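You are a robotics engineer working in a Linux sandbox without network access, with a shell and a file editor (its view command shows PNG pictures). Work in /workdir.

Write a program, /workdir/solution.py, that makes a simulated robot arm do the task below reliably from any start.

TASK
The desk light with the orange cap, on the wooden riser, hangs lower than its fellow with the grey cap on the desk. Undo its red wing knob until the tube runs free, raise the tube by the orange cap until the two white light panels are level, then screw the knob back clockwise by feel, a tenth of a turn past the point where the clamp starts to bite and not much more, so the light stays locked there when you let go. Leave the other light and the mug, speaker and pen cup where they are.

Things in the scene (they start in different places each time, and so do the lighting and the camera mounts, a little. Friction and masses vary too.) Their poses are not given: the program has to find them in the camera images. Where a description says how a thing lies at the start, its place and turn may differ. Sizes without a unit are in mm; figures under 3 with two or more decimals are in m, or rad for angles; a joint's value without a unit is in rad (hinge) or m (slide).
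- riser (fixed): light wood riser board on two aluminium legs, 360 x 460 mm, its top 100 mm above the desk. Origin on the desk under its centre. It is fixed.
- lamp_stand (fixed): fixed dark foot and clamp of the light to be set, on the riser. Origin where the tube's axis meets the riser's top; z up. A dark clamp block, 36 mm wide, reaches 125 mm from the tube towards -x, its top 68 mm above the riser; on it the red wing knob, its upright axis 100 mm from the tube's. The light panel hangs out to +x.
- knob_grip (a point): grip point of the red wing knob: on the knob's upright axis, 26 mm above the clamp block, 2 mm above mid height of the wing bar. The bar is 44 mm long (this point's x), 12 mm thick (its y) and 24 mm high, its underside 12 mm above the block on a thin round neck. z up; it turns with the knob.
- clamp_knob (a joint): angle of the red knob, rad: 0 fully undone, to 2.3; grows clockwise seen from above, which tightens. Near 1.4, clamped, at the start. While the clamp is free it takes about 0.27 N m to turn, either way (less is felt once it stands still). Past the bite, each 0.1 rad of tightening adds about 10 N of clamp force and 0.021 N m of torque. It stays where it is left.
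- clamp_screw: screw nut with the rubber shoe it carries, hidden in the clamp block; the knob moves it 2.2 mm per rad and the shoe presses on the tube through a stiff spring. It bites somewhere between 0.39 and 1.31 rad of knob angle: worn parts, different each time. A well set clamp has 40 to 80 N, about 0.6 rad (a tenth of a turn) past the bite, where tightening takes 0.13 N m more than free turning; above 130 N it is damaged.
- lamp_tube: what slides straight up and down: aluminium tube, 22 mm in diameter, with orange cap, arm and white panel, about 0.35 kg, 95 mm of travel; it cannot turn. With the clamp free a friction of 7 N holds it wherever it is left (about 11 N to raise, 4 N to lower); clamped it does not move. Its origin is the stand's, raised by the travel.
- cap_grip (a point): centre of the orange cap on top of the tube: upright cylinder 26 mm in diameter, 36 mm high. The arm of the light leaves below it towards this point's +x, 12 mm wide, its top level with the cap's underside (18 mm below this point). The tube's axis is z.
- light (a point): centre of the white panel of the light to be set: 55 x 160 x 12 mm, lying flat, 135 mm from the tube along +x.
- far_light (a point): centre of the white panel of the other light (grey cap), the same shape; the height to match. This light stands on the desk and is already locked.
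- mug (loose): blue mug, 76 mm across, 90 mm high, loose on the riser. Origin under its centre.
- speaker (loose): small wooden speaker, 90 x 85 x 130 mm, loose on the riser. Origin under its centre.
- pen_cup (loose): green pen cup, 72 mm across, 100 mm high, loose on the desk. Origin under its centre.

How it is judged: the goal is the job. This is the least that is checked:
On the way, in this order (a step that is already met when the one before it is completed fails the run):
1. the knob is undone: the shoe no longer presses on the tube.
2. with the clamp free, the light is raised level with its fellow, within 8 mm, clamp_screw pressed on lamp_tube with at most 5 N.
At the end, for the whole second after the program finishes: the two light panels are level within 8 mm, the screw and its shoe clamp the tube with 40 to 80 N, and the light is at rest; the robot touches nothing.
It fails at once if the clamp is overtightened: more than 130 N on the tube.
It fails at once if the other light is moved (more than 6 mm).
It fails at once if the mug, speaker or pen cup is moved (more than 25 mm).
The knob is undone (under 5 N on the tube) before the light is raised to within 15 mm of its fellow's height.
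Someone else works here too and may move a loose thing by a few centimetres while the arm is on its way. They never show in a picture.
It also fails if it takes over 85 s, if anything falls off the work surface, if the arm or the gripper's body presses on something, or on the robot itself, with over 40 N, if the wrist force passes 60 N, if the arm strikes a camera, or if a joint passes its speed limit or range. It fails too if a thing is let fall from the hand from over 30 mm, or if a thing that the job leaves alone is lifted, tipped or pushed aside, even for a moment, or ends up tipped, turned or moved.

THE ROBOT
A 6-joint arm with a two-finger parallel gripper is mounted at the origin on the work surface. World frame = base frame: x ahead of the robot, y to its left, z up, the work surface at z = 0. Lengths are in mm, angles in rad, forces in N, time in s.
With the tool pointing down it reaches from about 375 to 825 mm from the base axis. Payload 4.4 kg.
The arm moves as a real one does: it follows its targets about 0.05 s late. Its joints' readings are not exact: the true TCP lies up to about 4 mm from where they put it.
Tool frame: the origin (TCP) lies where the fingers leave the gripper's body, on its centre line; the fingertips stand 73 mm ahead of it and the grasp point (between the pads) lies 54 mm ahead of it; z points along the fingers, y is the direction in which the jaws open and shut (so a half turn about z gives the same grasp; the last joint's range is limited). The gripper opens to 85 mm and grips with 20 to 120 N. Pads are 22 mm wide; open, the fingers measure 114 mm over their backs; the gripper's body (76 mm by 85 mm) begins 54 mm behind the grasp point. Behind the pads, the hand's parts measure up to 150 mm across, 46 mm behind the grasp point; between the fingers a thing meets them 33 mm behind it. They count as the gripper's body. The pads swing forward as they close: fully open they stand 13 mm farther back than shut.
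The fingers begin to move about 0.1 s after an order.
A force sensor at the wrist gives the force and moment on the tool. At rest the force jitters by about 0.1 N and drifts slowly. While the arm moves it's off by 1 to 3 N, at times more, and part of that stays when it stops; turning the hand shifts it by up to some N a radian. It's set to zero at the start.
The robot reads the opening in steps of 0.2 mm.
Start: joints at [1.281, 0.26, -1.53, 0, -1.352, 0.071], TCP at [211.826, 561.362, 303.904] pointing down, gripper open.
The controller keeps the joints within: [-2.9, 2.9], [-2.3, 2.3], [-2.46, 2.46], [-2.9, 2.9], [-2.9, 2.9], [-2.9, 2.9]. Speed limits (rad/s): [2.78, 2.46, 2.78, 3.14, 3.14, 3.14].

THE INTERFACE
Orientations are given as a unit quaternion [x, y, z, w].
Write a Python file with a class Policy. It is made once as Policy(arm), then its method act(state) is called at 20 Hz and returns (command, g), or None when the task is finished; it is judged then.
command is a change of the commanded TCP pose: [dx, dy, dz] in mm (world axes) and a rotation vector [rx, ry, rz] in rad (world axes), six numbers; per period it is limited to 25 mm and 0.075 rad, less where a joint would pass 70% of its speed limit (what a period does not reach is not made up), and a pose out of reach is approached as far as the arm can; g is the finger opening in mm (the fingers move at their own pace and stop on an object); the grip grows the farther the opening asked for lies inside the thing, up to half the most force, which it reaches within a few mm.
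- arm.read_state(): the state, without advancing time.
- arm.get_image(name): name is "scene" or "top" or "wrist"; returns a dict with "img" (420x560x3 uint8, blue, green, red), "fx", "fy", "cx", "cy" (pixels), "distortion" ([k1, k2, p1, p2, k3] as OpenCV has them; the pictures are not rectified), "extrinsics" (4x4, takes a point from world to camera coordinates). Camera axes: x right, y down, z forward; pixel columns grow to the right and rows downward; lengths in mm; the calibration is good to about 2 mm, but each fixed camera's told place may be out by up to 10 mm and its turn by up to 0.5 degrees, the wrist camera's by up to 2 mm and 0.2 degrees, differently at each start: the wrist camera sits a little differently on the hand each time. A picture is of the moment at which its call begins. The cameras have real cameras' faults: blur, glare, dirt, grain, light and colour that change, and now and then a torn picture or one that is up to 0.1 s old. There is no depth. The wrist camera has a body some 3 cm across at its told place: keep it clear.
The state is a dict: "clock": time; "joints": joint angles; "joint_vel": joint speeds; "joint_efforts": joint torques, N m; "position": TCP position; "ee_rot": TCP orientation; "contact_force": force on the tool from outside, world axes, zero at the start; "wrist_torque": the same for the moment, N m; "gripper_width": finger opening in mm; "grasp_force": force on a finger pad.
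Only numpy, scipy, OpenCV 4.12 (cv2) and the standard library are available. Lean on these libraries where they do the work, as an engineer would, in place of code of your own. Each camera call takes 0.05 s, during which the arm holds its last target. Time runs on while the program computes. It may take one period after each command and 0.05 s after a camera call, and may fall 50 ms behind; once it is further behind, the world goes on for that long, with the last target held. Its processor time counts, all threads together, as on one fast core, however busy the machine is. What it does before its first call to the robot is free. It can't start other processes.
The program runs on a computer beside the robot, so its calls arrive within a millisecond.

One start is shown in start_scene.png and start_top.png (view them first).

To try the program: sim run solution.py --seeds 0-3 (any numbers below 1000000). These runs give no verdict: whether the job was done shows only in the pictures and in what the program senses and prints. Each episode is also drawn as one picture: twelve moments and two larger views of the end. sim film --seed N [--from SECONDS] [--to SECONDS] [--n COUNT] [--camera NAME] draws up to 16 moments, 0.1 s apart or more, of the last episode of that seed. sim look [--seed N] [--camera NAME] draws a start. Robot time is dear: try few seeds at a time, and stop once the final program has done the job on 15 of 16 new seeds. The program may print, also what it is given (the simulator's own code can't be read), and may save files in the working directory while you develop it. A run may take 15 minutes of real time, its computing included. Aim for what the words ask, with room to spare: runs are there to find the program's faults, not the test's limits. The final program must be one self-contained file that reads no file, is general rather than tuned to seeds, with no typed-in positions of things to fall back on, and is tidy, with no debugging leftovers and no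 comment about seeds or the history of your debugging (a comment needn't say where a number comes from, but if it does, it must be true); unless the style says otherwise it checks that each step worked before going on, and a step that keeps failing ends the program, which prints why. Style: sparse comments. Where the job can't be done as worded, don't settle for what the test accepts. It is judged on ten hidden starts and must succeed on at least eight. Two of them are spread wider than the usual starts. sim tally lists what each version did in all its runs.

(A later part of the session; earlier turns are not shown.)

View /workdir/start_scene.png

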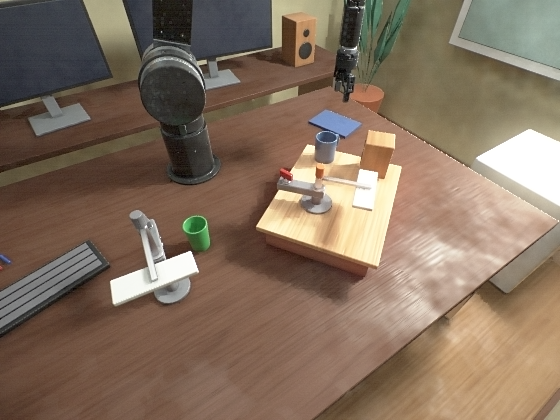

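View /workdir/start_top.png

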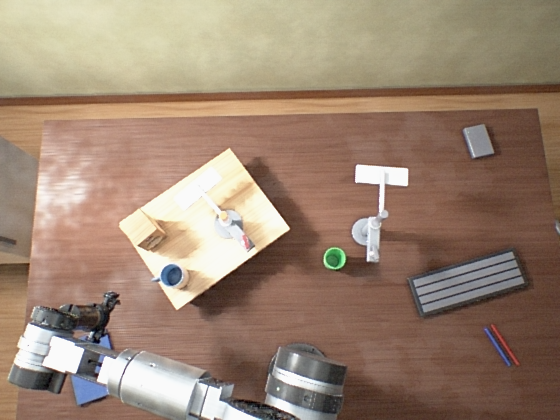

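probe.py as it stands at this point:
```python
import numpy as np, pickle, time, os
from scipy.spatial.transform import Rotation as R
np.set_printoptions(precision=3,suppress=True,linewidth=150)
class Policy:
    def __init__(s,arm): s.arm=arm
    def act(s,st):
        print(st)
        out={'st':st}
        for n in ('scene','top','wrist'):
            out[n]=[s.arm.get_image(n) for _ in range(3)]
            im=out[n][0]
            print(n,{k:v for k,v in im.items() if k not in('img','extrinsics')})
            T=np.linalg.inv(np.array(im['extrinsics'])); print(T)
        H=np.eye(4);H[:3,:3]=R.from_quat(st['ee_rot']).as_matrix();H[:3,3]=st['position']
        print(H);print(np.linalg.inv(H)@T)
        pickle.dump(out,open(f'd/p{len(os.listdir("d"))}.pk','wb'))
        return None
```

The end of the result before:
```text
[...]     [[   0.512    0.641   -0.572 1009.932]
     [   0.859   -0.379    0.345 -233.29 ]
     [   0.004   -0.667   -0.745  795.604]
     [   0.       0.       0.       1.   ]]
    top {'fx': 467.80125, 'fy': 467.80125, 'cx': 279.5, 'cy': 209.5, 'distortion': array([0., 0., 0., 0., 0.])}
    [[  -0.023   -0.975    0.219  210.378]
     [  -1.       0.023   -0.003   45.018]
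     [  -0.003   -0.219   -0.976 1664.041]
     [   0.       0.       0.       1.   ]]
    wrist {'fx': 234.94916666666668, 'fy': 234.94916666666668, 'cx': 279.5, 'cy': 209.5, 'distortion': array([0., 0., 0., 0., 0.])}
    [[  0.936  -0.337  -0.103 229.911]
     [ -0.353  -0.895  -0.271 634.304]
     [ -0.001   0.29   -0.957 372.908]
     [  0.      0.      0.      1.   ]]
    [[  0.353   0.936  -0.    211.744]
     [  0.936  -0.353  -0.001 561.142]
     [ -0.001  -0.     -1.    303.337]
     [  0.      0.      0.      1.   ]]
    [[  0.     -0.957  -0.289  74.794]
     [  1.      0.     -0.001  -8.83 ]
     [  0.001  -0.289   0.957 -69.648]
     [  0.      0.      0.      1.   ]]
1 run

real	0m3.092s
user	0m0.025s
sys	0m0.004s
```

```bash
cd /workdir; python3 -c "
import cv2,numpy as np,pickle
d=pickle.load(open('d/p0.pk','rb'))
a=np.median([i['img'] for i in d['scene']],0).astype('uint8')[130:340,120:440]
b=np.median([i['img'] for i in d['top']],0).astype('uint8')[110:320,120:440]
cv2.imwrite('m1.png',cv2.resize(np.vstack([a,b]),None,fx=4,fy=4,interpolation=cv2.INTER_CUBIC))
"
```

View /workdir/m1.png

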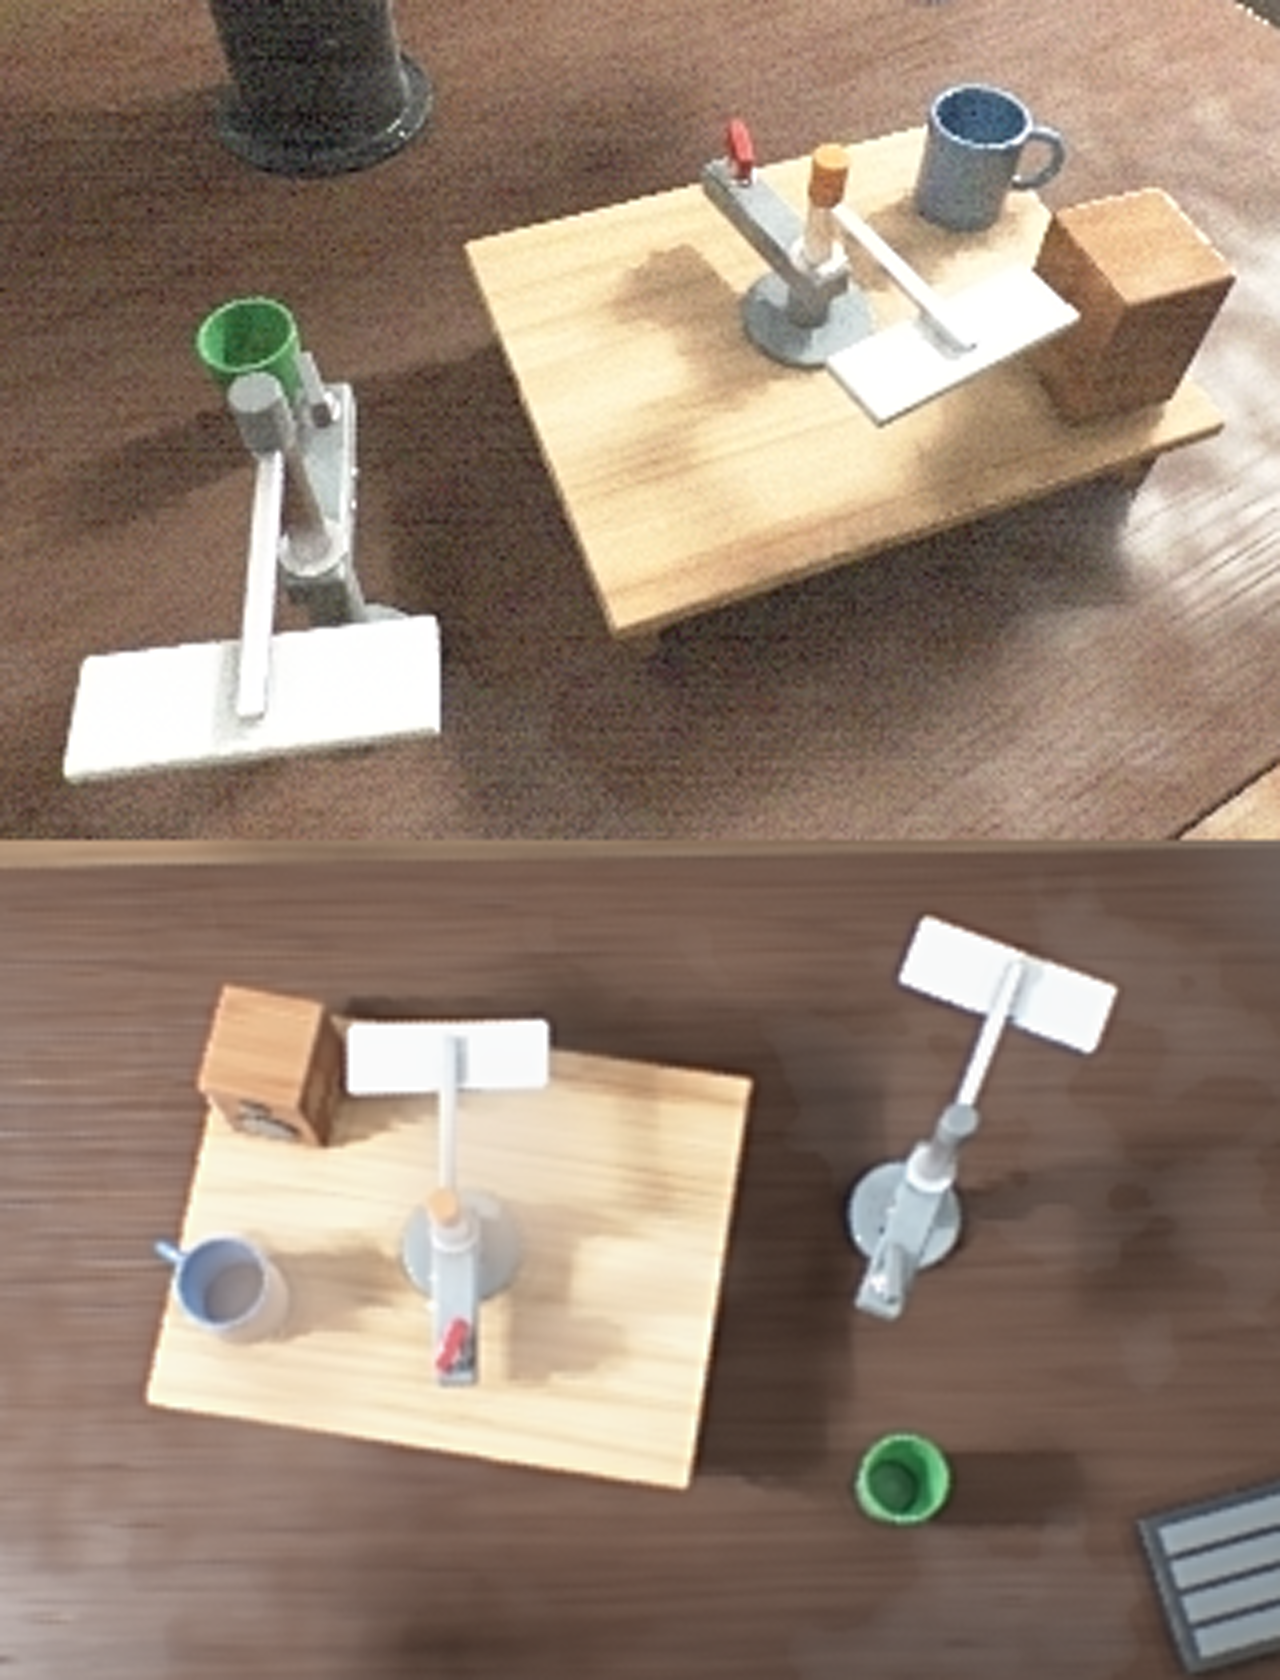

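```bash
cd /workdir; cat > t.py <<'E'
import cv2,numpy as np,pickle
d=pickle.load(open('d/p0.pk','rb'))
def ray(im,u,v):
    T=np.linalg.inv(im['extrinsics']);r=T[:3,:3]@[(u-im['cx'])/im['fx'],(v-im['cy'])/im['fy'],1];return T[:3,3],r/np.linalg.norm(r)
def tri(a,b):
    rs=[ray(d['scene'][0],120+a[0]/4-.375,130+a[1]/4-.375),ray(d['top'][0],120+b[0]/4-.375,110+(b[1]-840)/4-.375)]
    A=sum(np.eye(3)-np.outer(r,r) for o,r in rs);B=sum((np.eye(3)-np.outer(r,r))@o for o,r in rs)
    return np.linalg.solve(A,B).round()
print('knob',tri((740,145),(452,1345)))
print('captop',tri((830,155),(441,1203)))
print('panel',tri((880,418),(548,1022)),tri((1078,313),(348,1022)))
print('far',tri((66,772),(1117,988)),tri((438,727),(925,915)))
print('farcap',tri((255,395),(960,1118)))
print('riser',tri((617,628),(752,1080)),tri((467,243),(688,1487)))
E
python3 t.py
```

```text
knob [454. 188. 216.]
captop [552. 189. 278.]
panel [713. 110. 231.] [714. 268. 234.]
far [ 713. -336.  283.] [ 776. -191.  284.]
farcap [ 597. -201.  327.]
riser [697. -60. 116.] [349.   5. 117.]
```

```bash
cd /workdir; rm d/*; cat > probe.py <<'E'
import pickle, os
class Policy:
    def __init__(s,arm): s.arm=arm
    def act(s,st):
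        out={n:[s.arm.get_image(n) for _ in range(3)] for n in ('scene','top')}
        k=int(abs(out['top'][0]['extrinsics'][0][3])*1000)
        print(k,[out[n][0]['distortion'] for n in out])
        pickle.dump(out,open(f'd/p{k}.pk','wb'))
        return None
E
time sim run probe.py --seeds 0-19 | grep -v -e peaks -e printed | paste - - | tee p.log
```

```text
seed 0: ran (1.6 s)	    54172 [array([0., 0., 0., 0., 0.]), array([0., 0., 0., 0., 0.])]
seed 1: ran (1.6 s)	    82139 [array([0., 0., 0., 0., 0.]), array([0., 0., 0., 0., 0.])]
seed 2: ran (1.6 s)	    83146 [array([0., 0., 0., 0., 0.]), array([0., 0., 0., 0., 0.])]
seed 3: ran (1.6 s)	    22516 [array([0., 0., 0., 0., 0.]), array([0., 0., 0., 0., 0.])]
seed 4: ran (1.6 s)	    29385 [array([0., 0., 0., 0., 0.]), array([0., 0., 0., 0., 0.])]
seed 5: ran (1.6 s)	    88538 [array([0., 0., 0., 0., 0.]), array([0., 0., 0., 0., 0.])]
seed 6: ran (1.6 s)	    26592 [array([0., 0., 0., 0., 0.]), array([0., 0., 0., 0., 0.])]
seed 7: ran (1.6 s)	    17709 [array([0., 0., 0., 0., 0.]), array([0., 0., 0., 0., 0.])]
seed 8: ran (1.6 s)	    64211 [array([0., 0., 0., 0., 0.]), array([0., 0., 0., 0., 0.])]
seed 9: ran (1.6 s)	    73877 [array([0., 0., 0., 0., 0.]), array([0., 0., 0., 0., 0.])]
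seed 10: ran (1.6 s)	    29995 [array([0., 0., 0., 0., 0.]), array([0., 0., 0., 0., 0.])]
seed 11: ran (1.6 s)	    40911 [array([0., 0., 0., 0., 0.]), array([0., 0., 0., 0., 0.])]
seed 12: ran (1.6 s)	    81806 [array([0., 0., 0., 0., 0.]), array([0., 0., 0., 0., 0.])]
seed 13: ran (1.6 s)	    64668 [array([0., 0., 0., 0., 0.]), array([0., 0., 0., 0., 0.])]
seed 14: ran (1.6 s)	    35555 [array([0., 0., 0., 0., 0.]), array([0., 0., 0., 0., 0.])]
seed 15: ran (1.6 s)	    53508 [array([0., 0., 0., 0., 0.]), array([0., 0., 0., 0., 0.])]
seed 16: ran (1.6 s)	    18237 [array([0., 0., 0., 0., 0.]), array([0., 0., 0., 0., 0.])]
seed 17: ran (1.6 s)	    62568 [array([0., 0., 0., 0., 0.]), array([0., 0., 0., 0., 0.])]
seed 18: ran (1.6 s)	    18319 [array([0., 0., 0., 0., 0.]), array([0., 0., 0., 0., 0.])]
seed 19: ran (1.6 s)	    57322 [array([0., 0., 0., 0., 0.]), array([0., 0., 0., 0., 0.])]
20 run	

real	0m18.045s
user	0m0.023s
sys	0m0.014s
```

```bash
cd /workdir; awk '/^seed/{sub(":","",$2); system("mv d/p"$6".pk d/s"$2".pk")}' p.log; cat > t.py <<'E'
import cv2,numpy as np,pickle
for n,sl in (('top',np.s_[90:330,90:480]),('scene',np.s_[120:420,0:440])):
    ims=[cv2.resize(np.median([i['img'] for i in pickle.load(open(f'd/s{s}.pk','rb'))[n]],0).astype('uint8')[sl],None,fx=1.1,fy=1.1) for s in range(20)]
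    cv2.imwrite(f'm_{n}.png',np.vstack([np.hstack(ims[i:i+4]) for i in range(0,20,4)]))
E
python3 t.py
```

View /workdir/m_top.png

View /workdir/m_scene.png

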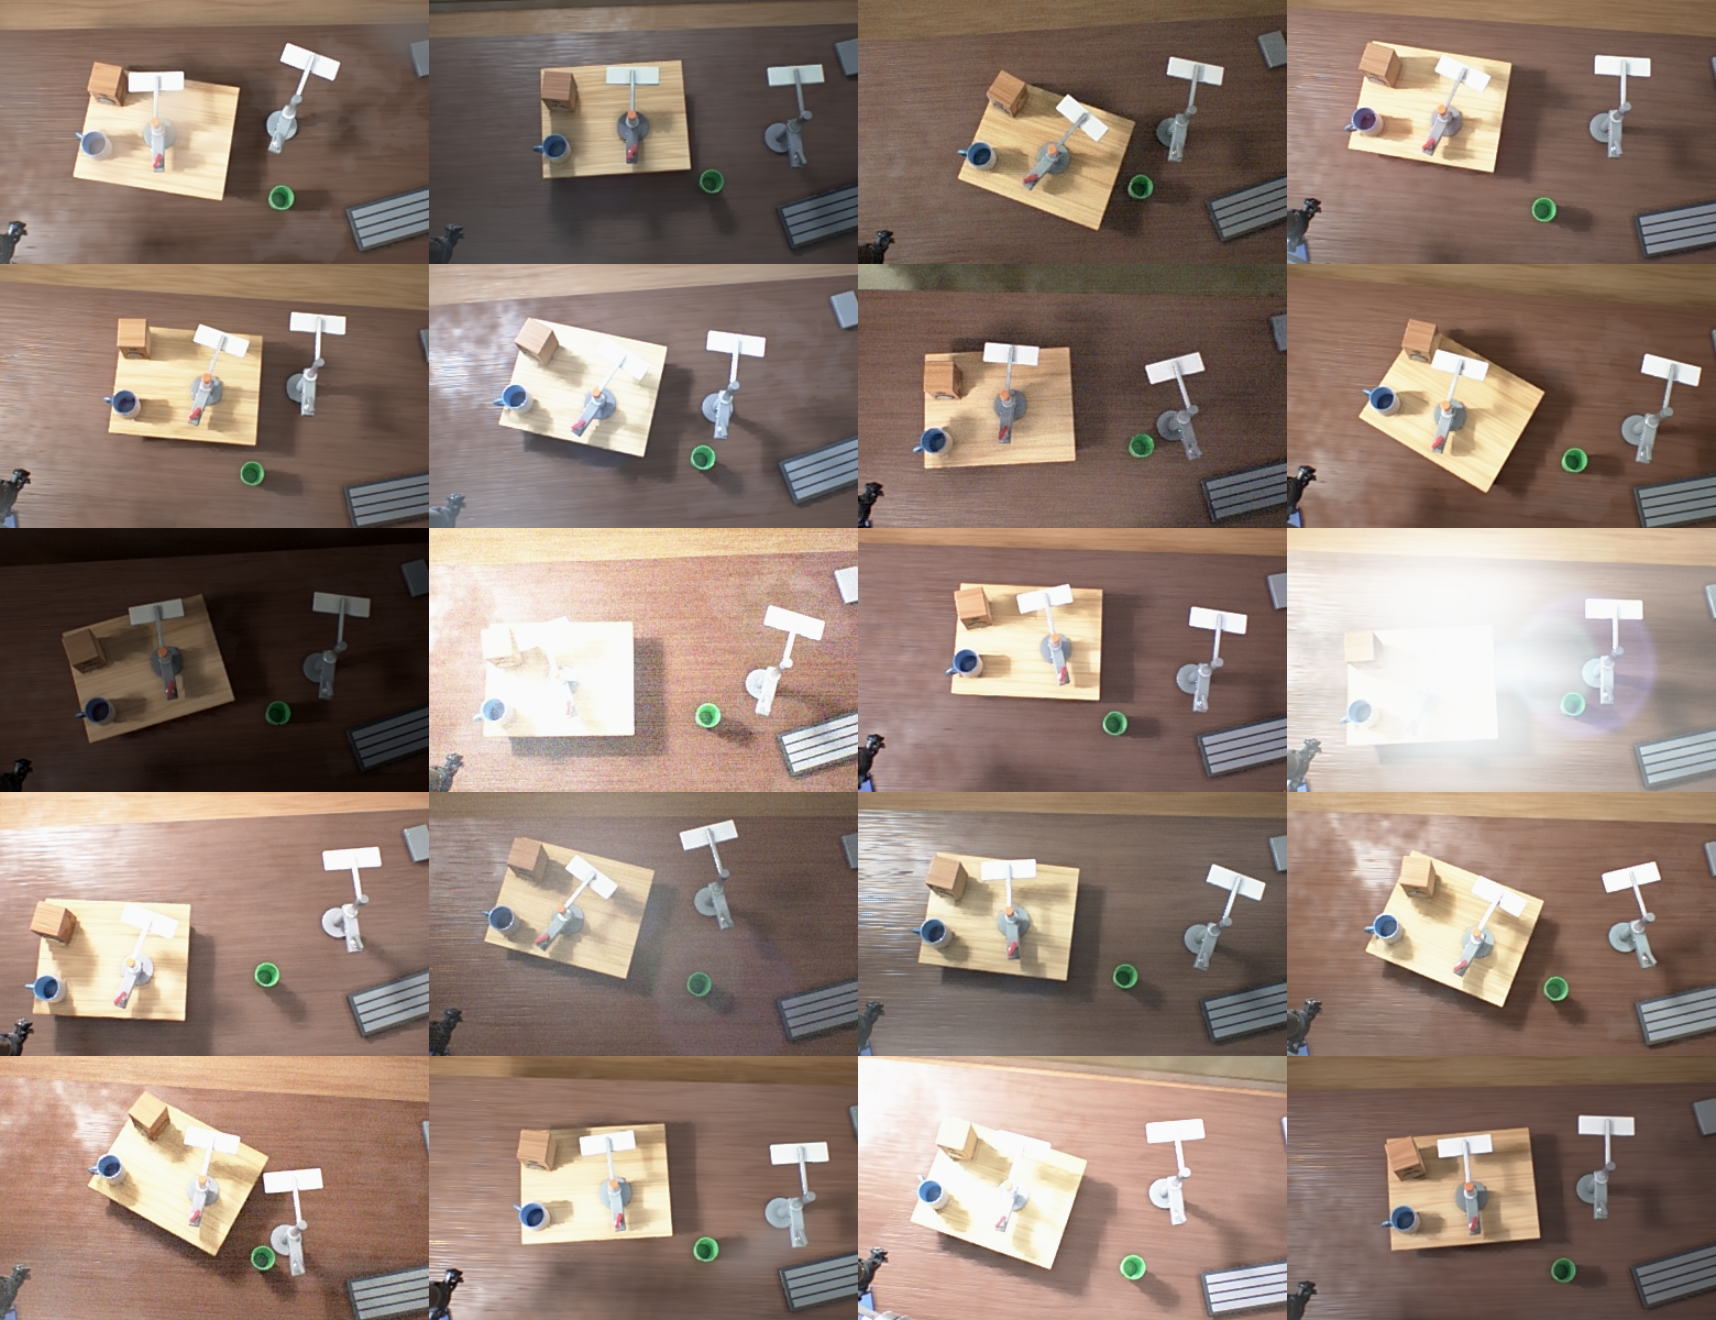

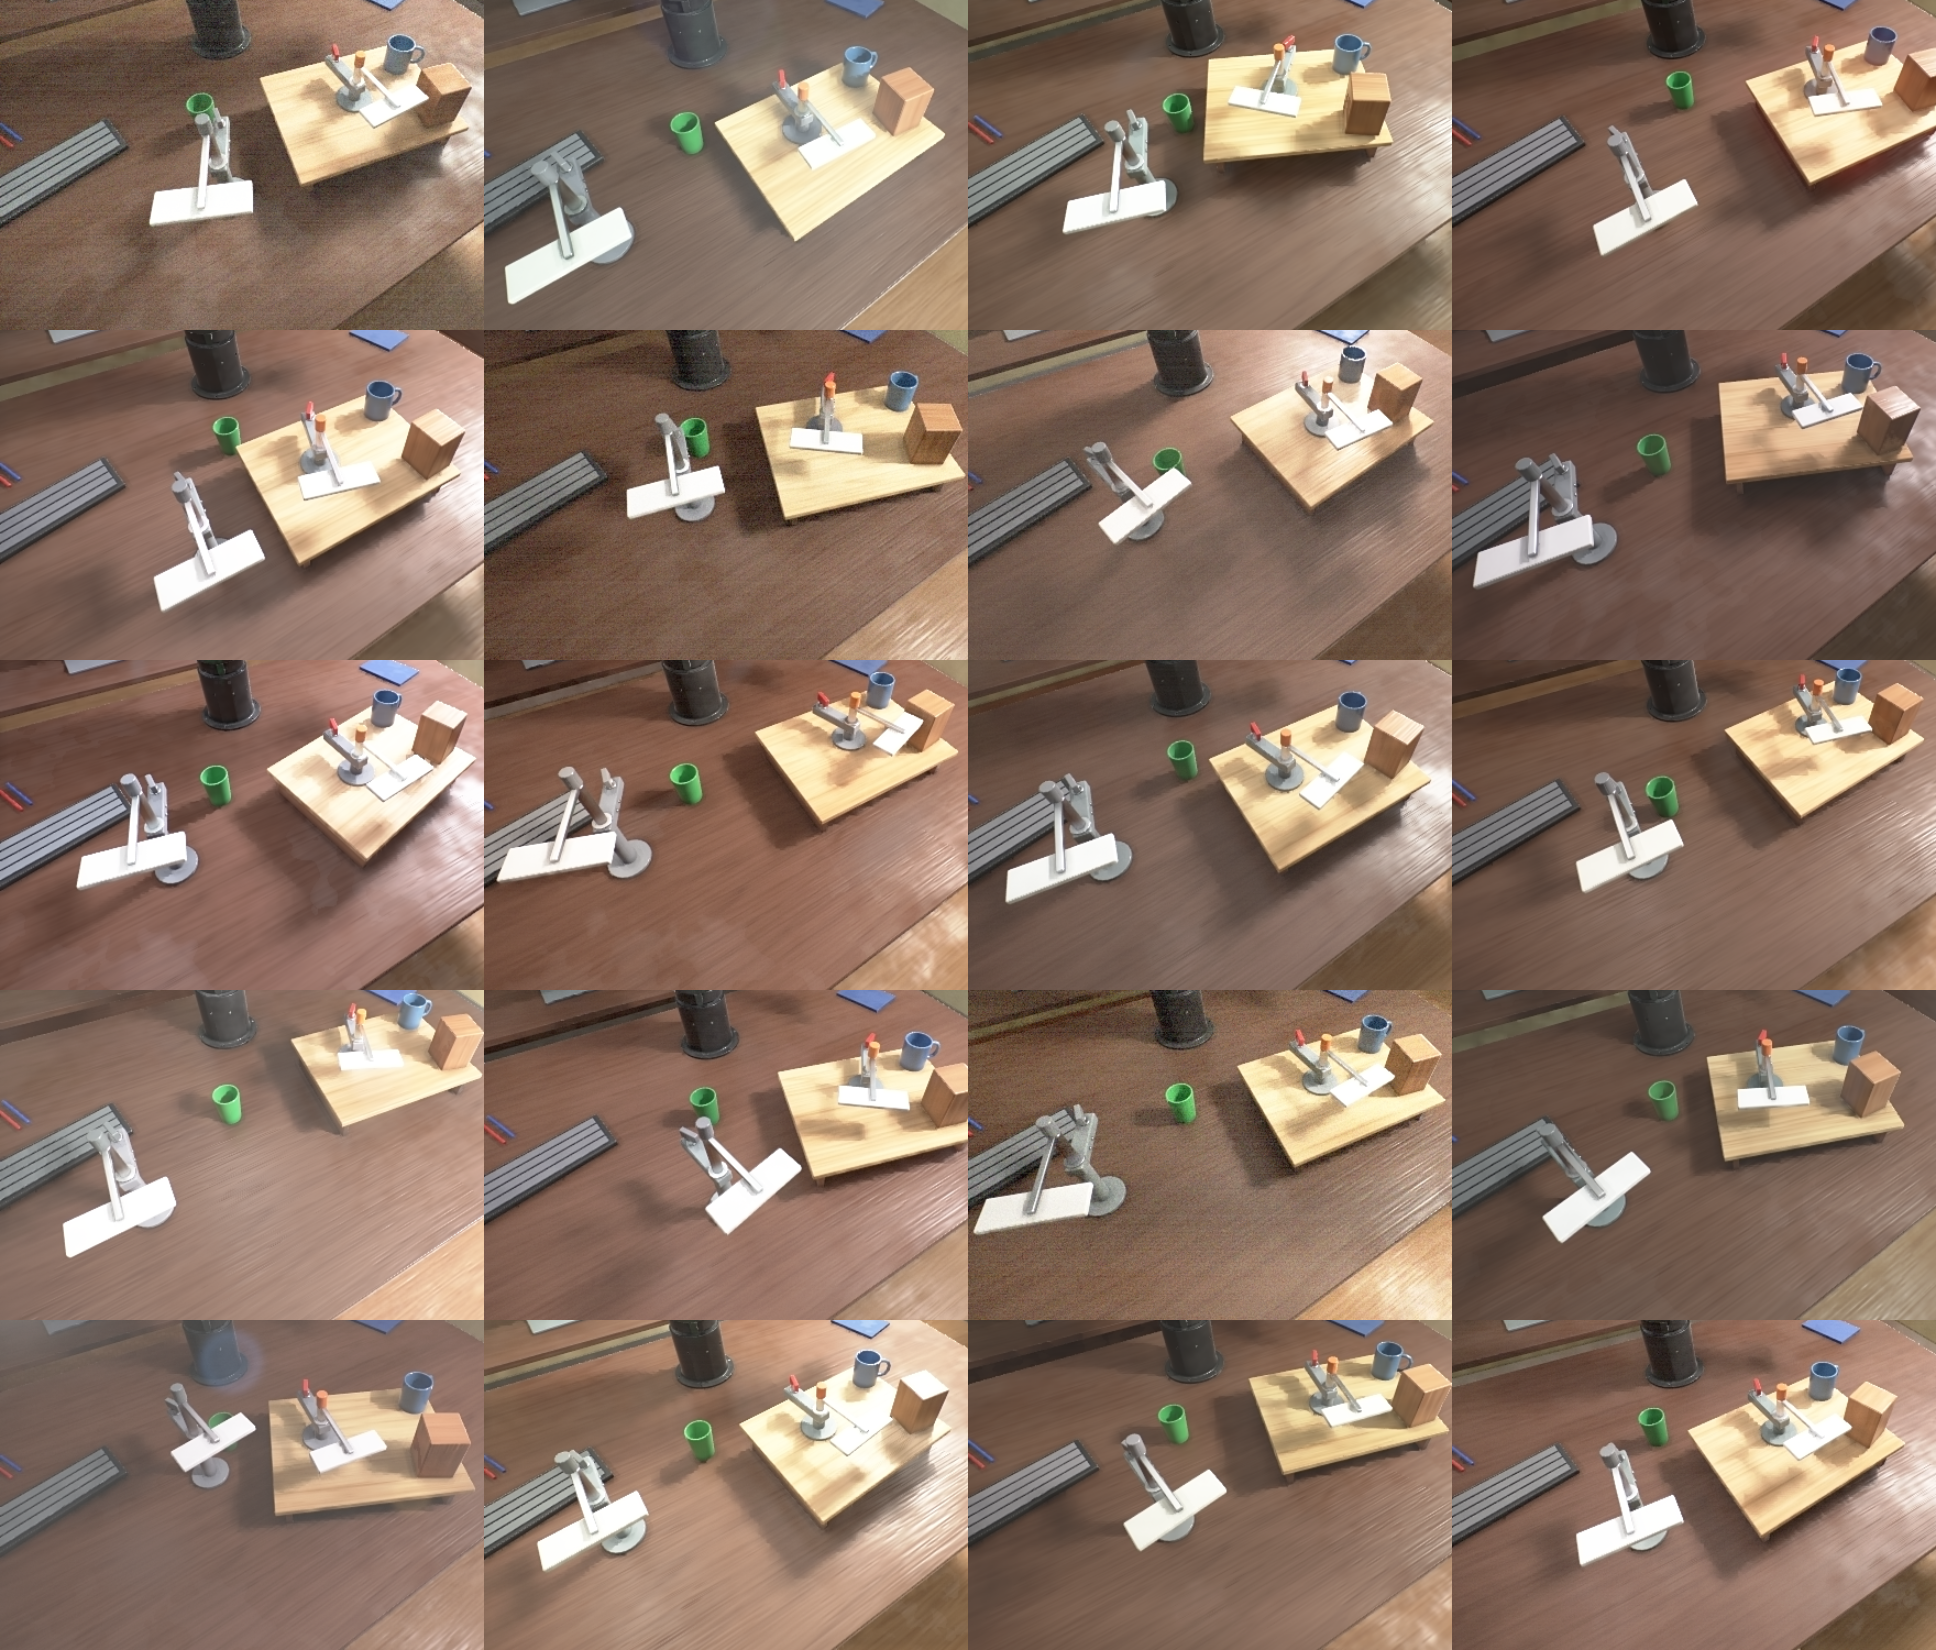

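```bash
cd /workdir; cat > vis.py <<'E'
import cv2
import numpy as np
from scipy.optimize import least_squares
from scipy.spatial.transform import Rotation

KNOB_Z = 194.0
KNOB_TO_TUBE = 100.0
TUBE_TO_PANEL = 135.0
PANEL = np.array([55.0, 160.0, 12.0])


class View:
    """A picture and the camera that took it."""

    def __init__(self, shots):
        shot = shots[-1]
        self.img = np.median([s["img"] for s in shots], axis=0).astype(np.float32)
        self.K = np.array([[shot["fx"], 0, shot["cx"]], [0, shot["fy"], shot["cy"]], [0, 0, 1.0]])
        self.dist = np.asarray(shot["distortion"], float)
        E = np.asarray(shot["extrinsics"], float)
        self.R, self.t = E[:3, :3], E[:3, 3]
        self.eye = -self.R.T @ self.t

    def project(self, points):
        cam = np.reshape(points, (-1, 3)) @ self.R.T + self.t
        return cv2.projectPoints(cam, np.zeros(3), np.zeros(3), self.K, self.dist)[0][:, 0]

    def on_plane(self, pixels, z):
        uv = cv2.undistortPoints(np.reshape(pixels, (-1, 1, 2)).astype(float), self.K, self.dist)[:, 0]
        rays = np.c_[uv, np.ones(len(uv))] @ self.R
        return self.eye + rays * ((z - self.eye[2]) / np.minimum(rays[:, 2], -1e-3))[:, None]

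    def scale(self, point):
        """Pixels per mm at a point."""
        return self.K[0, 0] / (self.R @ point + self.t)[2]


def blobs(score, levels, min_area):
    for level in levels:
        mask = (score > level).astype(np.uint8)
        for contour in cv2.findContours(mask, cv2.RETR_EXTERNAL, cv2.CHAIN_APPROX_NONE)[0]:
            if len(contour) > 4 and cv2.contourArea(contour) >= min_area:
                yield level, contour[:, 0].astype(float)


def in_workspace(p):
    return p[0] > 100 and 250 < np.hypot(p[0], p[1]) < 1100


def redness(img):
    b, g, r = cv2.split(img)
    return (r - g - 1.0 * np.abs(g - b)) / (r + 20)


def orangeness(img):
    b, g, r = cv2.split(img)
    return np.minimum(r - g, 2 * (g - b)) / (r + 20)


def spots(view, score, z, size):
    """Compact spots of about the given size that stand out in a score map: (contrast, pixel)."""
    s = max(1.0, 0.25 * size * view.scale(view.on_plane([280, 210], z)[0]))
    response = cv2.GaussianBlur(score, (0, 0), s) - cv2.GaussianBlur(score, (0, 0), 3 * s)
    peaks = (response == cv2.dilate(response, np.ones((7, 7)))) & (response > 0.02)
    pixels = np.argwhere(peaks)[:, ::-1]
    if not len(pixels):
        return []
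    keep = [(response[v, u], np.array([u, v], float)) for (u, v), p in zip(pixels, view.on_plane(pixels, z)) if in_workspace(p)]
    return sorted(keep, key=lambda k: -k[0])[:12]


def spot_lamp(view):
    """Red spots with an orange one at the cap's distance: (score, knob, cap)."""
    img = cv2.GaussianBlur(view.img, (0, 0), 0.7)
    found = []
    caps = spots(view, np.maximum(orangeness(img), 0), 250, 26)
    for red, knob_px in spots(view, np.maximum(redness(img), 0), KNOB_Z, 20):
        knob = view.on_plane(knob_px, KNOB_Z)[0]
        for orange, cap_px in caps:
            ray = np.array([view.on_plane(cap_px, z)[0] for z in np.arange(KNOB_Z + 30, KNOB_Z + 90, 3)])
            miss = np.abs(np.linalg.norm(ray[:, :2] - knob[:2], axis=1) - KNOB_TO_TUBE)
            if miss.min() < 12:
                found.append((np.sqrt(red * orange), knob, ray[miss.argmin()]))
    return sorted(found, key=lambda f: -f[0])


def spot_panels(view, z=280.0):
    """White oblongs shaped like a panel: (score, [x, y, top z, yaw])."""
    white = cv2.GaussianBlur(view.img, (0, 0), 0.8).min(axis=2)
    k = int(round(22 * view.scale(view.on_plane([280, 210], z)[0]))) | 1
    kernel = cv2.getStructuringElement(cv2.MORPH_ELLIPSE, (k, k))
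    white = cv2.morphologyEx(cv2.morphologyEx(white, cv2.MORPH_OPEN, kernel), cv2.MORPH_CLOSE, kernel)
    levels = np.linspace(np.percentile(white, 30), white.max(), 22)[1:-1]
    found = []
    for _, contour in blobs(white, levels, 3 * k * k):
        flat = view.on_plane(contour, z)[:, :2].astype(np.float32)
        centre, (w, h), angle = cv2.minAreaRect(flat)
        if w > h:
            w, h, angle = h, w, angle + 90
        if not (120 < h < 200 and 2.1 < h / max(w, 1) < 3.5 and cv2.contourArea(flat) > 0.8 * w * h):
            continue
        centre = view.eye + (np.r_[centre, z] - view.eye) * PANEL[1] / h
        if in_workspace(centre):
            pose = np.r_[view.on_plane(view.project(centre), z)[0], np.radians(angle),h]
            for group in found:
                if np.linalg.norm(group[0][:2] - pose[:2]) < 30:
                    group.append(pose)
                    break
            else:
                found.append([pose])
    return sorted(((len(g), g[len(g) // 2]) for g in found), key=lambda f: -f[0])
E
cat > t.py <<'E'
from vis import *
import pickle,time
np.set_printoptions(precision=1,suppress=True,linewidth=250)
for s in range(20):
    d=pickle.load(open(f'd/s{s}.pk','rb'))
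    for n in d:
        t=time.time();v=View(d[n]);L=spot_lamp(v);P=spot_panels(v)
        print(s,n[0],'%.2f'%(time.time()-t),*['%.2f %s %s'%(a,b[:2].round(),c.round()) for a,b,c in L[:2]],'|',*[f'{a} {b}' for a,b in P[:3]])
E
python3 t.py
```

```text
0 s 0.09 0.16 [432. 200.] [533. 203. 230.] 0.10 [506. 228.] [576. 164. 281.] | 14 [ 716.7 -254.2  280.     2.7  159.7] 1 [ 519.8 -450.6  280.     0.2  194. ]
0 t 0.09 0.10 [465. 188.] [562. 194. 224.] 0.05 [639. 299.] [709. 220. 281.] | 14 [ 718.5 -250.1  280.     2.7  160.4] 4 [670.3 186.8 280.    0.  146.2]
1 s 0.07 0.14 [478.  65.] [582.  57. 224.] 0.07 [274. 666.] [338. 590. 278.] | 9 [ 709.8 -413.4  280.     0.   149.3] 4 [760.7   9.8 280.    3.1 132.8]
1 t 0.08 0.16 [475.  78.] [575.  78. 224.] 0.10 [475.  78.] [403.   4. 224.] | 8 [ 660.3 -394.5  280.     0.   158.9] 4 [680.7  71.5 280.    3.1 148.9]
2 s 0.08 0.14 [402. 165.] [472.  94. 233.] 0.10 [402. 165.] [490. 229. 224.] | 13 [ 702.2 -331.4  280.     2.9  151. ] 3 [625.3 -25.7 280.    2.4 140.8]
2 t 0.08 0.18 [417. 155.] [488.  88. 224.] 0.07 [211. 593.] [138. 537. 281.] | 9 [ 678.9 -338.2  280.     2.8  161.2] 3 [564.6  -1.8 280.    2.4 153.6]
3 s 0.08 0.15 [470. 261.] [564. 225. 239.] 0.12 [533. 258.] [600. 189. 281.] | 12 [ 753.4 -282.   280.     0.   149.2] 1 [ 544.2 -450.4  280.     0.2  195.3]
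3 t 0.08 0.15 [475. 253.] [567. 223. 224.] 0.08 [561. 225.] [489. 306. 281.] | 13 [ 722.4 -286.9  280.     0.   156.1]
4 s 0.08 0.15 [465. 102.] [562.  79. 230.] 0.15 [483.  92.] [580.  67. 251.] | 14 [ 773.2 -245.9  280.     3.1  154.9] 1 [738.4   9.5 280.    2.9 140.7]
4 t 0.08 0.18 [486.  95.] [580.  76. 224.] 0.11 [486.  95.] [391. 132. 224.] | 15 [ 750.3 -236.6  280.     3.1  157.7] 4 [679.4  39.  280.    2.9 152. ]
5 s 0.09 0.14 [447. 232.] [524. 170. 224.] 0.11 [ 350. -579.] [ 441. -536.  236.] | 6 [ 648.8 -248.6  280.     2.9  158.6] 3 [687.4  41.4 280.    2.5 139.9] 2 [ 534.  -451.6  280.     0.2  178.5]
5 t 0.08 0.09 [455. 232.] [527. 159. 281.] 0.05 [709. 386.] [718. 281. 224.] | 15 [ 636.1 -243.   280.     2.9  161.8]
6 s 0.09 0.14 [423. 228.] [524. 227. 227.] 0.11 [496. 256.] [568. 184. 278.] | 12 [ 645.1 -265.1  280.     0.3  151.2] 1 [562.7  44.5 280.    0.1 143.3]
6 t 0.09 0.17 [437. 220.] [535. 218. 224.] 0.11 [ 105. -624.] [ 124. -526.  272.] | 14 [ 610.4 -262.8  280.     0.3  159.2] 6 [642.1 198.6 280.    3.1 153.2]
7 s 0.08 0.14 [374. 234.] [472. 216. 239.] 0.08 [438. 247.] [512. 181. 278.] | 3 [ 638.  -412.9  280.     3.   159.5] 2 [656.3 136.  280.    2.9 139.8]
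7 t 0.08 0.15 [394. 217.] [486. 202. 224.] 0.08 [221. 586.] [164. 666. 224.] | 13 [ 636.  -418.7  280.     3.   163.3] 4 [597.4 173.9 280.    3.  151. ]
8 s 0.09 0.18 [468. 149.] [567. 164. 224.] 0.14 [543. 184.] [618. 121. 281.] | 8 [ 679.1 -348.5  280.     2.9  156.3]
8 t 0.08 0.19 [468. 146.] [561. 162. 224.] 0.17 [449. 150.] [549. 158. 278.] | 4 [ 656.  -356.4  280.     2.9  160.7] 2 [667.5 172.6 280.    0.1 152.9]
9 s 0.09 0.17 [401. 259.] [499. 284. 236.] 0.13 [401. 259.] [451. 346. 251.] | 5 [ 611.5 -398.7  280.     2.8  162.6]
9 t 0.09 0.08 [ 403. -528.] [ 351. -443.  236.] 0.08 [ 374. -540.] [ 351. -443.  236.] | 12 [ 620.3 -399.3  280.     2.8  164.6]
10 s 0.08 0.18 [469.  62.] [567.  90. 224.] 0.07 [261. 720.] [255. 623. 278.] | 4 [ 655.3 -380.4  280.     3.   154.9] 1 [740.7  80.6 280.    0.3 142.7]
10 t 0.08 0.13 [486.  51.] [575.  79. 224.] 0.10 [486.  51.] [392.  17. 227.] | 15 [ 626.3 -382.6  280.     3.   160.4] 5 [678.2 111.7 280.    0.3 150.5]
11 s 0.08 0.16 [325. 301.] [423. 278. 233.] 0.12 [385. 310.] [461. 245. 269.] | 5 [ 685.6 -277.1  280.     0.   157.4] 1 [ 528.5 -440.4  280.     0.3  178.2]
11 t 0.08 0.03 [544. 851.] [450. 814. 263.] 0.03 [544. 851.] [645. 804. 281.] | 5 [ 672.5 -268.   280.     3.1  158.5]
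12 s 0.08 0.11 [344. 300.] [435. 259. 236.] 0.08 [ 351. -564.] [ 450. -568.  230.] | 4 [ 710.4 -373.7  280.     0.   151. ] 1 [613.9 160.1 280.    2.7 138.2]
12 t 0.08 0.10 [327. 322.] [286. 425. 281.] 0.07 [273. 348.] [290. 440. 224.] | 14 [ 680.7 -367.2  280.     0.   160.3] 3 [534.5 217.8 280.    2.7 156.8]
13 s 0.08 0.14 [478. 343.] [556. 280. 224.] 0.08 [537. 301.] [605. 228. 281.] | 9 [ 773.5 -153.7  280.     0.2  157.5] 2 [713.5 139.5 280.    2.5 136. ] 1 [ 538.9 -435.7  280.     0.2  170.8]
13 t 0.08 0.10 [499. 353.] [572. 277. 281.] 0.06 [175. 697.] [257. 753. 230.] | 11 [ 791.3 -145.6  280.     0.3  162.2] 5 [666.6 193.2 280.    2.5 153.4]
14 s 0.08 0.16 [452. 199.] [552. 198. 251.] 0.10 [500. 246.] [574. 178. 275.] | 3 [ 666.  -426.3  280.     2.8  153.6] 3 [715.2 169.1 280.    0.1 138.8]
14 t 0.08 0.13 [448. 205.] [543. 219. 224.] 0.13 [431. 210.] [531. 213. 275.] | 12 [ 634.3 -424.4  280.     2.8  159.2] 5 [653.8 221.4 280.    0.1 150.1]
15 s 0.08 0.16 [394. 169.] [482. 122. 233.] 0.10 [453. 140.] [530.  88. 281.] | 8 [ 684.2 -321.9  280.     0.3  148.1] 2 [658.6  15.7 280.    2.6 136.8] 1 [ 160.6 -247.5  280.     0.   182.3]
15 t 0.08 0.10 [400. 161.] [484. 125. 224.] 0.09 [386. 177.] [473. 123. 281.] | 17 [ 652.7 -312.3  280.     0.3  160.6] 4 [586.2  63.9 280.    2.7 152.8]
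16 s 0.08 0.13 [466. 104.] [564.  92. 230.] 0.06 [ 374. -554.] [ 473. -544.  233.] | 10 [ 593.4 -171.6  280.     0.2  152.3] 6 [747.   26.5 280.    3.  137.1]
16 t 0.08 0.11 [448.  91.] [402. 192. 281.] 0.10 [484. -65.] [ 514. -161.  269.] | 12 [ 557.4 -182.4  280.     0.2  160.4] 3 [661.4  53.6 280.    3.  151.8]
17 s 0.08 0.17 [434. 121.] [538. 136. 224.] 0.17 [452. 117.] [552. 126. 239.] | 4 [ 656.1 -383.9  280.     0.1  151.9]
17 t 0.08 0.15 [430. 126.] [524. 144. 224.] 0.10 [430. 126.] [360.  56. 281.] | 12 [ 614.2 -373.2  280.     0.1  159.6] 5 [630.  164.4 280.    0.2 149.9]
18 s 0.08 0.15 [405. 250.] [503. 230. 230.] 0.10 [468. 261.] [542. 196. 269.] | 5 [ 716.9 -232.6  280.     0.2  152.4] 2 [ 551.8 -432.4  280.     0.2  176.2]
18 t 0.08 0.07 [ 178. -824.] [ 103. -772.  281.] 0.07 [164. 691.] [215. 606. 272.] | 11 [ 691.9 -224.1  280.     0.2  162.6]
19 s 0.08 0.15 [423. 111.] [523. 122. 233.] 0.12 [490. 146.] [569.  90. 281.] | 9 [ 719.7 -282.9  280.     3.1  152.1] 2 [707.4  89.3 280.    0.1 135.8]
19 t 0.08 0.17 [457. 112.] [556. 127. 224.] 0.16 [438. 119.] [543. 124. 281.] | 11 [ 714.2 -271.5  280.     3.1  157.9] 9 [660.8 135.  280.    0.1 151.9]
```

```bash
cd /workdir; cat > probe_tail.py <<'E'

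import pickle
DT = 0.05
def heading(yaw): return np.array([np.cos(yaw), np.sin(yaw), 0.0])
def hand(yaw, tilt=0.0):
    return Rotation.from_euler("ZYX", [yaw, -tilt, np.pi])

class Policy:
    def __init__(self, arm):
        self.arm = arm; self.opening = 85.0; self.steps = self.job()
    def act(self, state):
        self.state = state
        step = next(self.steps, None)
        return None if step is None else (step, self.opening)
    @property
    def rot(self): return Rotation.from_quat(self.state["ee_rot"])
    def wait(self, t):
        for _ in range(round(t / DT)): yield np.zeros(6)
    def move(self, p, rot, speed=300, spin=0.9):
        d = np.r_[p - self.state["position"], (rot * self.rot.inv()).as_rotvec()]
        n = int(max(1.57*np.linalg.norm(d[:3]) / speed, 1.57*np.linalg.norm(d[3:]) / spin, 0.3) / DT) + 1
        for f in np.diff(0.5 - 0.5*np.cos(np.linspace(0, np.pi, n + 1))): yield d * f
        yield from self.wait(0.3)
        print('moved', round(self.state['clock'],2), (self.state['position']-p).round(1), (rot * self.rot.inv()).magnitude().round(4), self.state['joints'].round(2), self.state['contact_force'].round(1), self.state['wrist_torque'].round(3))
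    def shots(self, n): return [self.arm.get_image(n) for _ in range(3)]
    def look(self, eye, rot):
        yield from self.move(eye - rot.apply(self.cam), rot)
        self.log['w'].append(self.shots('wrist'))
    def job(self):
        self.log = dict(w=[])
        v = View(self.shots('scene'))
        self.cam = self.rot.inv().apply(View(self.shots('wrist')).eye - self.state['position'])
        _, knob, cap = spot_lamp(v)[0]
        far = [p for _, p in spot_panels(v) if np.linalg.norm(p[:2]-cap[:2]) > 260][0][:4]
        yaw = np.arctan2(*(cap-knob)[1::-1])
        near = np.r_[(cap + 135*heading(yaw))[:2], 216, yaw]
        far[3] = (far[3]+np.pi/2) % np.pi - np.pi/2
        self.log.update(knob=knob, cap=cap, far=far, near=near)
        yield from self.move(self.state['position']+[0,0,150], self.rot)
        for side in (50, -50):
            e = (knob+cap)/2 + side*heading(yaw+np.pi/2); e[2] = 490
            yield from self.look(e, hand(yaw))
        for p in (near, far):
            for side in (50,-50):
                yield from self.look(p[:3] + [0,0,270] - 90*heading(p[3]) + side*heading(p[3]+np.pi/2), hand(p[3], 0.35))
            if p is near: yield from self.move(self.state['position']+[0,0,50], self.rot)
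        k=int(abs(self.arm.get_image('top')['extrinsics'][0][3])*1000)
        pickle.dump(self.log, open(f'd/w{k}.pk','wb'))
E
cat vis.py probe_tail.py > probe.py; sim run probe.py --seeds 1,5,8,9,11; ls d | grep w
```

```text
seed 1: stopped at 1.45 s: the program stopped with an error, or used up its computing time (1.45 s, 0.05 s of it while the program computed)
  peaks (forces smoothed over 0.04 s; joint_speed as a share of its limit): {'wrist_N': 1.58, 'joint_speed': 0.19}
  printed:
    Traceback (most recent call last):
      File "/workdir/probe.py", line 124, in act
        step = next(self.steps, None)
      File "/workdir/probe.py", line 150, in job
        yield from self.move(self.state['position']+[0,0,150], self.rot)
      File "/workdir/probe.py", line 135, in move
        print('moved', round(self.state['clock'],2), (self.state['position']-p).round(1), (rot * self.rot.inv()).magnitude().round(4), self.state['joints'].round(2), self.state['contact_force'].round(1), self.state['wrist_torque'].round(3))
                                                                                          ^^^^^^^^^^^^^^^^^^^^^^^^^^^^^^^^^^^^^^^^
    AttributeError: 'float' object has no attribute 'round'
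seed 5: stopped at 1.46 s: the program stopped with an error, or used up its computing time (1.46 s, 0.06 s of it while the program computed)
  peaks (forces smoothed over 0.04 s; joint_speed as a share of its limit): {'wrist_N': 1.57, 'joint_speed': 0.19}
  printed:
    Traceback (most recent call last):
      File "/workdir/probe.py", line 124, in act
        step = next(self.steps, None)
      File "/workdir/probe.py", line 150, in job
        yield from self.move(self.state['position']+[0,0,150], self.rot)
      File "/workdir/probe.py", line 135, in move
        print('moved', round(self.state['clock'],2), (self.state['position']-p).round(1), (rot * self.rot.inv()).magnitude().round(4), self.state['joints'].round(2), self.state['contact_force'].round(1), self.state['wrist_torque'].round(3))
                                                                                          ^^^^^^^^^^^^^^^^^^^^^^^^^^^^^^^^^^^^^^^^
    AttributeError: 'float' object has no attribute 'round'
seed 8: stopped at 1.47 s: the program stopped with an error, or used up its computing time (1.47 s, 0.07 s of it while the program computed)
  peaks (forces smoothed over 0.04 s; joint_speed as a share of its limit): {'wrist_N': 1.58, 'joint_speed': 0.19}
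  printed:
    Traceback (most recent call last):
      File "/workdir/probe.py", line 124, in act
        step = next(self.steps, None)
      File "/workdir/probe.py", line 150, in job
        yield from self.move(self.state['position']+[0,0,150], self.rot)
      File "/workdir/probe.py", line 135, in move
        print('moved', round(self.state['clock'],2), (self.state['position']-p).round(1), (rot * self.rot.inv()).magnitude().round(4), self.state['joints'].round(2), self.state['contact_force'].round(1), self.state['wrist_torque'].round(3))
                                                                                          ^^^^^^^^^^^^^^^^^^^^^^^^^^^^^^^^^^^^^^^^
    AttributeError: 'float' object has no attribute 'round'
seed 9: stopped at 1.46 s: the program stopped with an error, or used up its computing time (1.46 s, 0.06 s of it while the program computed)
  peaks (forces smoothed over 0.04 s; joint_speed as a share of its limit): {'wrist_N': 1.57, 'joint_speed': 0.19}
  printed:
    Traceback (most recent call last):
      File "/workdir/probe.py", line 124, in act
        step = next(self.steps, None)
      File "/workdir/probe.py", line 150, in job
        yield from self.move(self.state['position']+[0,0,150], self.rot)
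      File "/workdir/probe.py", line 135, in move
        print('moved', round(self.state['clock'],2), (self.state['position']-p).round(1), (rot * self.rot.inv()).magnitude().round(4), self.state['joints'].round(2), self.state['contact_force'].round(1), self.state['wrist_torque'].round(3))
                                                                                          ^^^^^^^^^^^^^^^^^^^^^^^^^^^^^^^^^^^^^^^^
    AttributeError: 'float' object has no attribute 'round'
seed 11: stopped at 1.46 s: the program stopped with an error, or used up its computing time (1.46 s, 0.06 s of it while the program computed)
  peaks (forces smoothed over 0.04 s; joint_speed as a share of its limit): {'wrist_N': 1.57, 'joint_speed': 0.19}
  printed:
    Traceback (most recent call last):
      File "/workdir/probe.py", line 124, in act
        step = next(self.steps, None)
      File "/workdir/probe.py", line 150, in job
        yield from self.move(self.state['position']+[0,0,150], self.rot)
      File "/workdir/probe.py", line 135, in move
        print('moved', round(self.state['clock'],2), (self.state['position']-p).round(1), (rot * self.rot.inv()).magnitude().round(4), self.state['joints'].round(2), self.state['contact_force'].round(1), self.state['wrist_torque'].round(3))
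                                                                                          ^^^^^^^^^^^^^^^^^^^^^^^^^^^^^^^^^^^^^^^^
    AttributeError: 'float' object has no attribute 'round'
seed 1 drawn, picture: /workdir/pics/film_26_1.png
seed 5 drawn, picture: /workdir/pics/film_26_5.png
seed 8 drawn, picture: /workdir/pics/film_26_8.png
seed 9 drawn, picture: /workdir/pics/film_26_9.png
seed 11 drawn, picture: /workdir/pics/film_26_11.png
5 run
```

```bash
cd /workdir; sed -i 's/(rot \* self.rot.inv()).magnitude().round(4)/round((rot * self.rot.inv()).magnitude(),4)/' probe_tail.py; cat vis.py probe_tail.py > probe.py; sim run probe.py --seeds 1; ls d | grep w
```

```text
seed 1: ran (13.35 s, 0.05 s of it while the program computed)
  peaks (forces smoothed over 0.04 s; joint_speed as a share of its limit): {'wrist_N': 2.27, 'joint_speed': 0.29}
  printed:
    moved 1.45 [0.3 1.2 3.6] 0.0071 [ 1.28  0.23 -1.27  0.   -1.64  0.07] [ 0.5  0.4 -0.2] [ 0.013 -0.01   0.004]
    moved 4.5 [-0.4 -1.4 -4.1] 0.0084 [ 0.32 -0.11 -1.7   0.   -1.56  0.4 ] [-0.7  0.2  0.2] [-0.006 -0.001 -0.001]
    moved 5.5 [1.3 0.5 3.5] 0.0102 [ 0.11 -0.18 -1.75  0.   -1.56  0.2 ] [-0.6 -0.2  0.1] [ 0.003  0.005 -0.012]
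    moved 6.8 [-2.4  1.8 -4.9] 0.0136 [ 0.3  -0.04 -1.74 -0.14 -1.14  0.42] [-1.   0.4 -0.8] [ 0.01   0.231 -0.006]
    moved 7.8 [ 1.7 -3.1  5.9] 0.012 [ 0.1  -0.11 -1.77 -0.07 -1.12  0.21] [-1.2 -0.   0.6] [0.023 0.242 0.015]
    moved 8.55 [ 0.8  1.3 -4.2] 0.0057 [ 0.1  -0.11 -1.68 -0.07 -1.22  0.2 ] [-0.8  0.3 -0.2] [0.017 0.254 0.004]
    moved 10.85 [-1.2 -0.5  0. ] 0.0014 [-0.61  0.25 -1.25  0.21 -1.37 -0.67] [-0.7  0.1 -0.2] [-0.01   0.245 -0.003]
    moved 11.85 [-1.9 -0.7  6.1] 0.0085 [-0.73  0.44 -0.99  0.24 -1.45 -0.77] [-1.3  0.   1. ] [ 0.     0.241 -0.008]
seed 1 drawn, picture: /workdir/pics/film_27_1.png
1 run
w82139.pk
```

```bash
cd /workdir; mv d/w82139.pk d/w1.pk; cat > show.py <<'E'
import cv2,numpy as np,pickle,sys
rows=[]
for s in sys.argv[1:]:
    d=pickle.load(open(f'd/w{s}.pk','rb'))
    ims=[w[-1]['img'] for w in d['w']]
    rows+=[np.hstack(ims[0::2])]+([np.hstack(ims[1::2])] if len(sys.argv)<3 else [])
    for w in d['w']: print([np.linalg.inv(x['extrinsics'])[:3,3].round(1) for x in w])
cv2.imwrite('m1.png',np.vstack(rows))
E
python3 show.py 1
```

View /workdir/m1.png

```text
[array([534.2, 109.5, 485.3]), array([534.2, 109.5, 485.3]), array([534.2, 109.5, 485.3])]
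[array([526.4,  11.5, 494.3]), array([526.2,  11.8, 493.3]), array([526.1,  12. , 492.6])]
[array([629.7, 105.1, 480.5]), array([629.7, 105. , 481.7]), array([629.6, 104.9, 482.5])]
[array([623.3,  -0. , 492.4]), array([6.233e+02, 5.000e-01, 4.910e+02]), array([623.4,   0.8, 490. ])]
[array([ 616.7, -367.7,  550. ]), array([ 616.7, -367.7,  550. ]), array([ 616.7, -367.7,  550. ])]
[array([ 619.5, -467.4,  556.4]), array([ 619.1, -466.5,  559.3]), array([ 619.1, -465.8,  560.7])]
```

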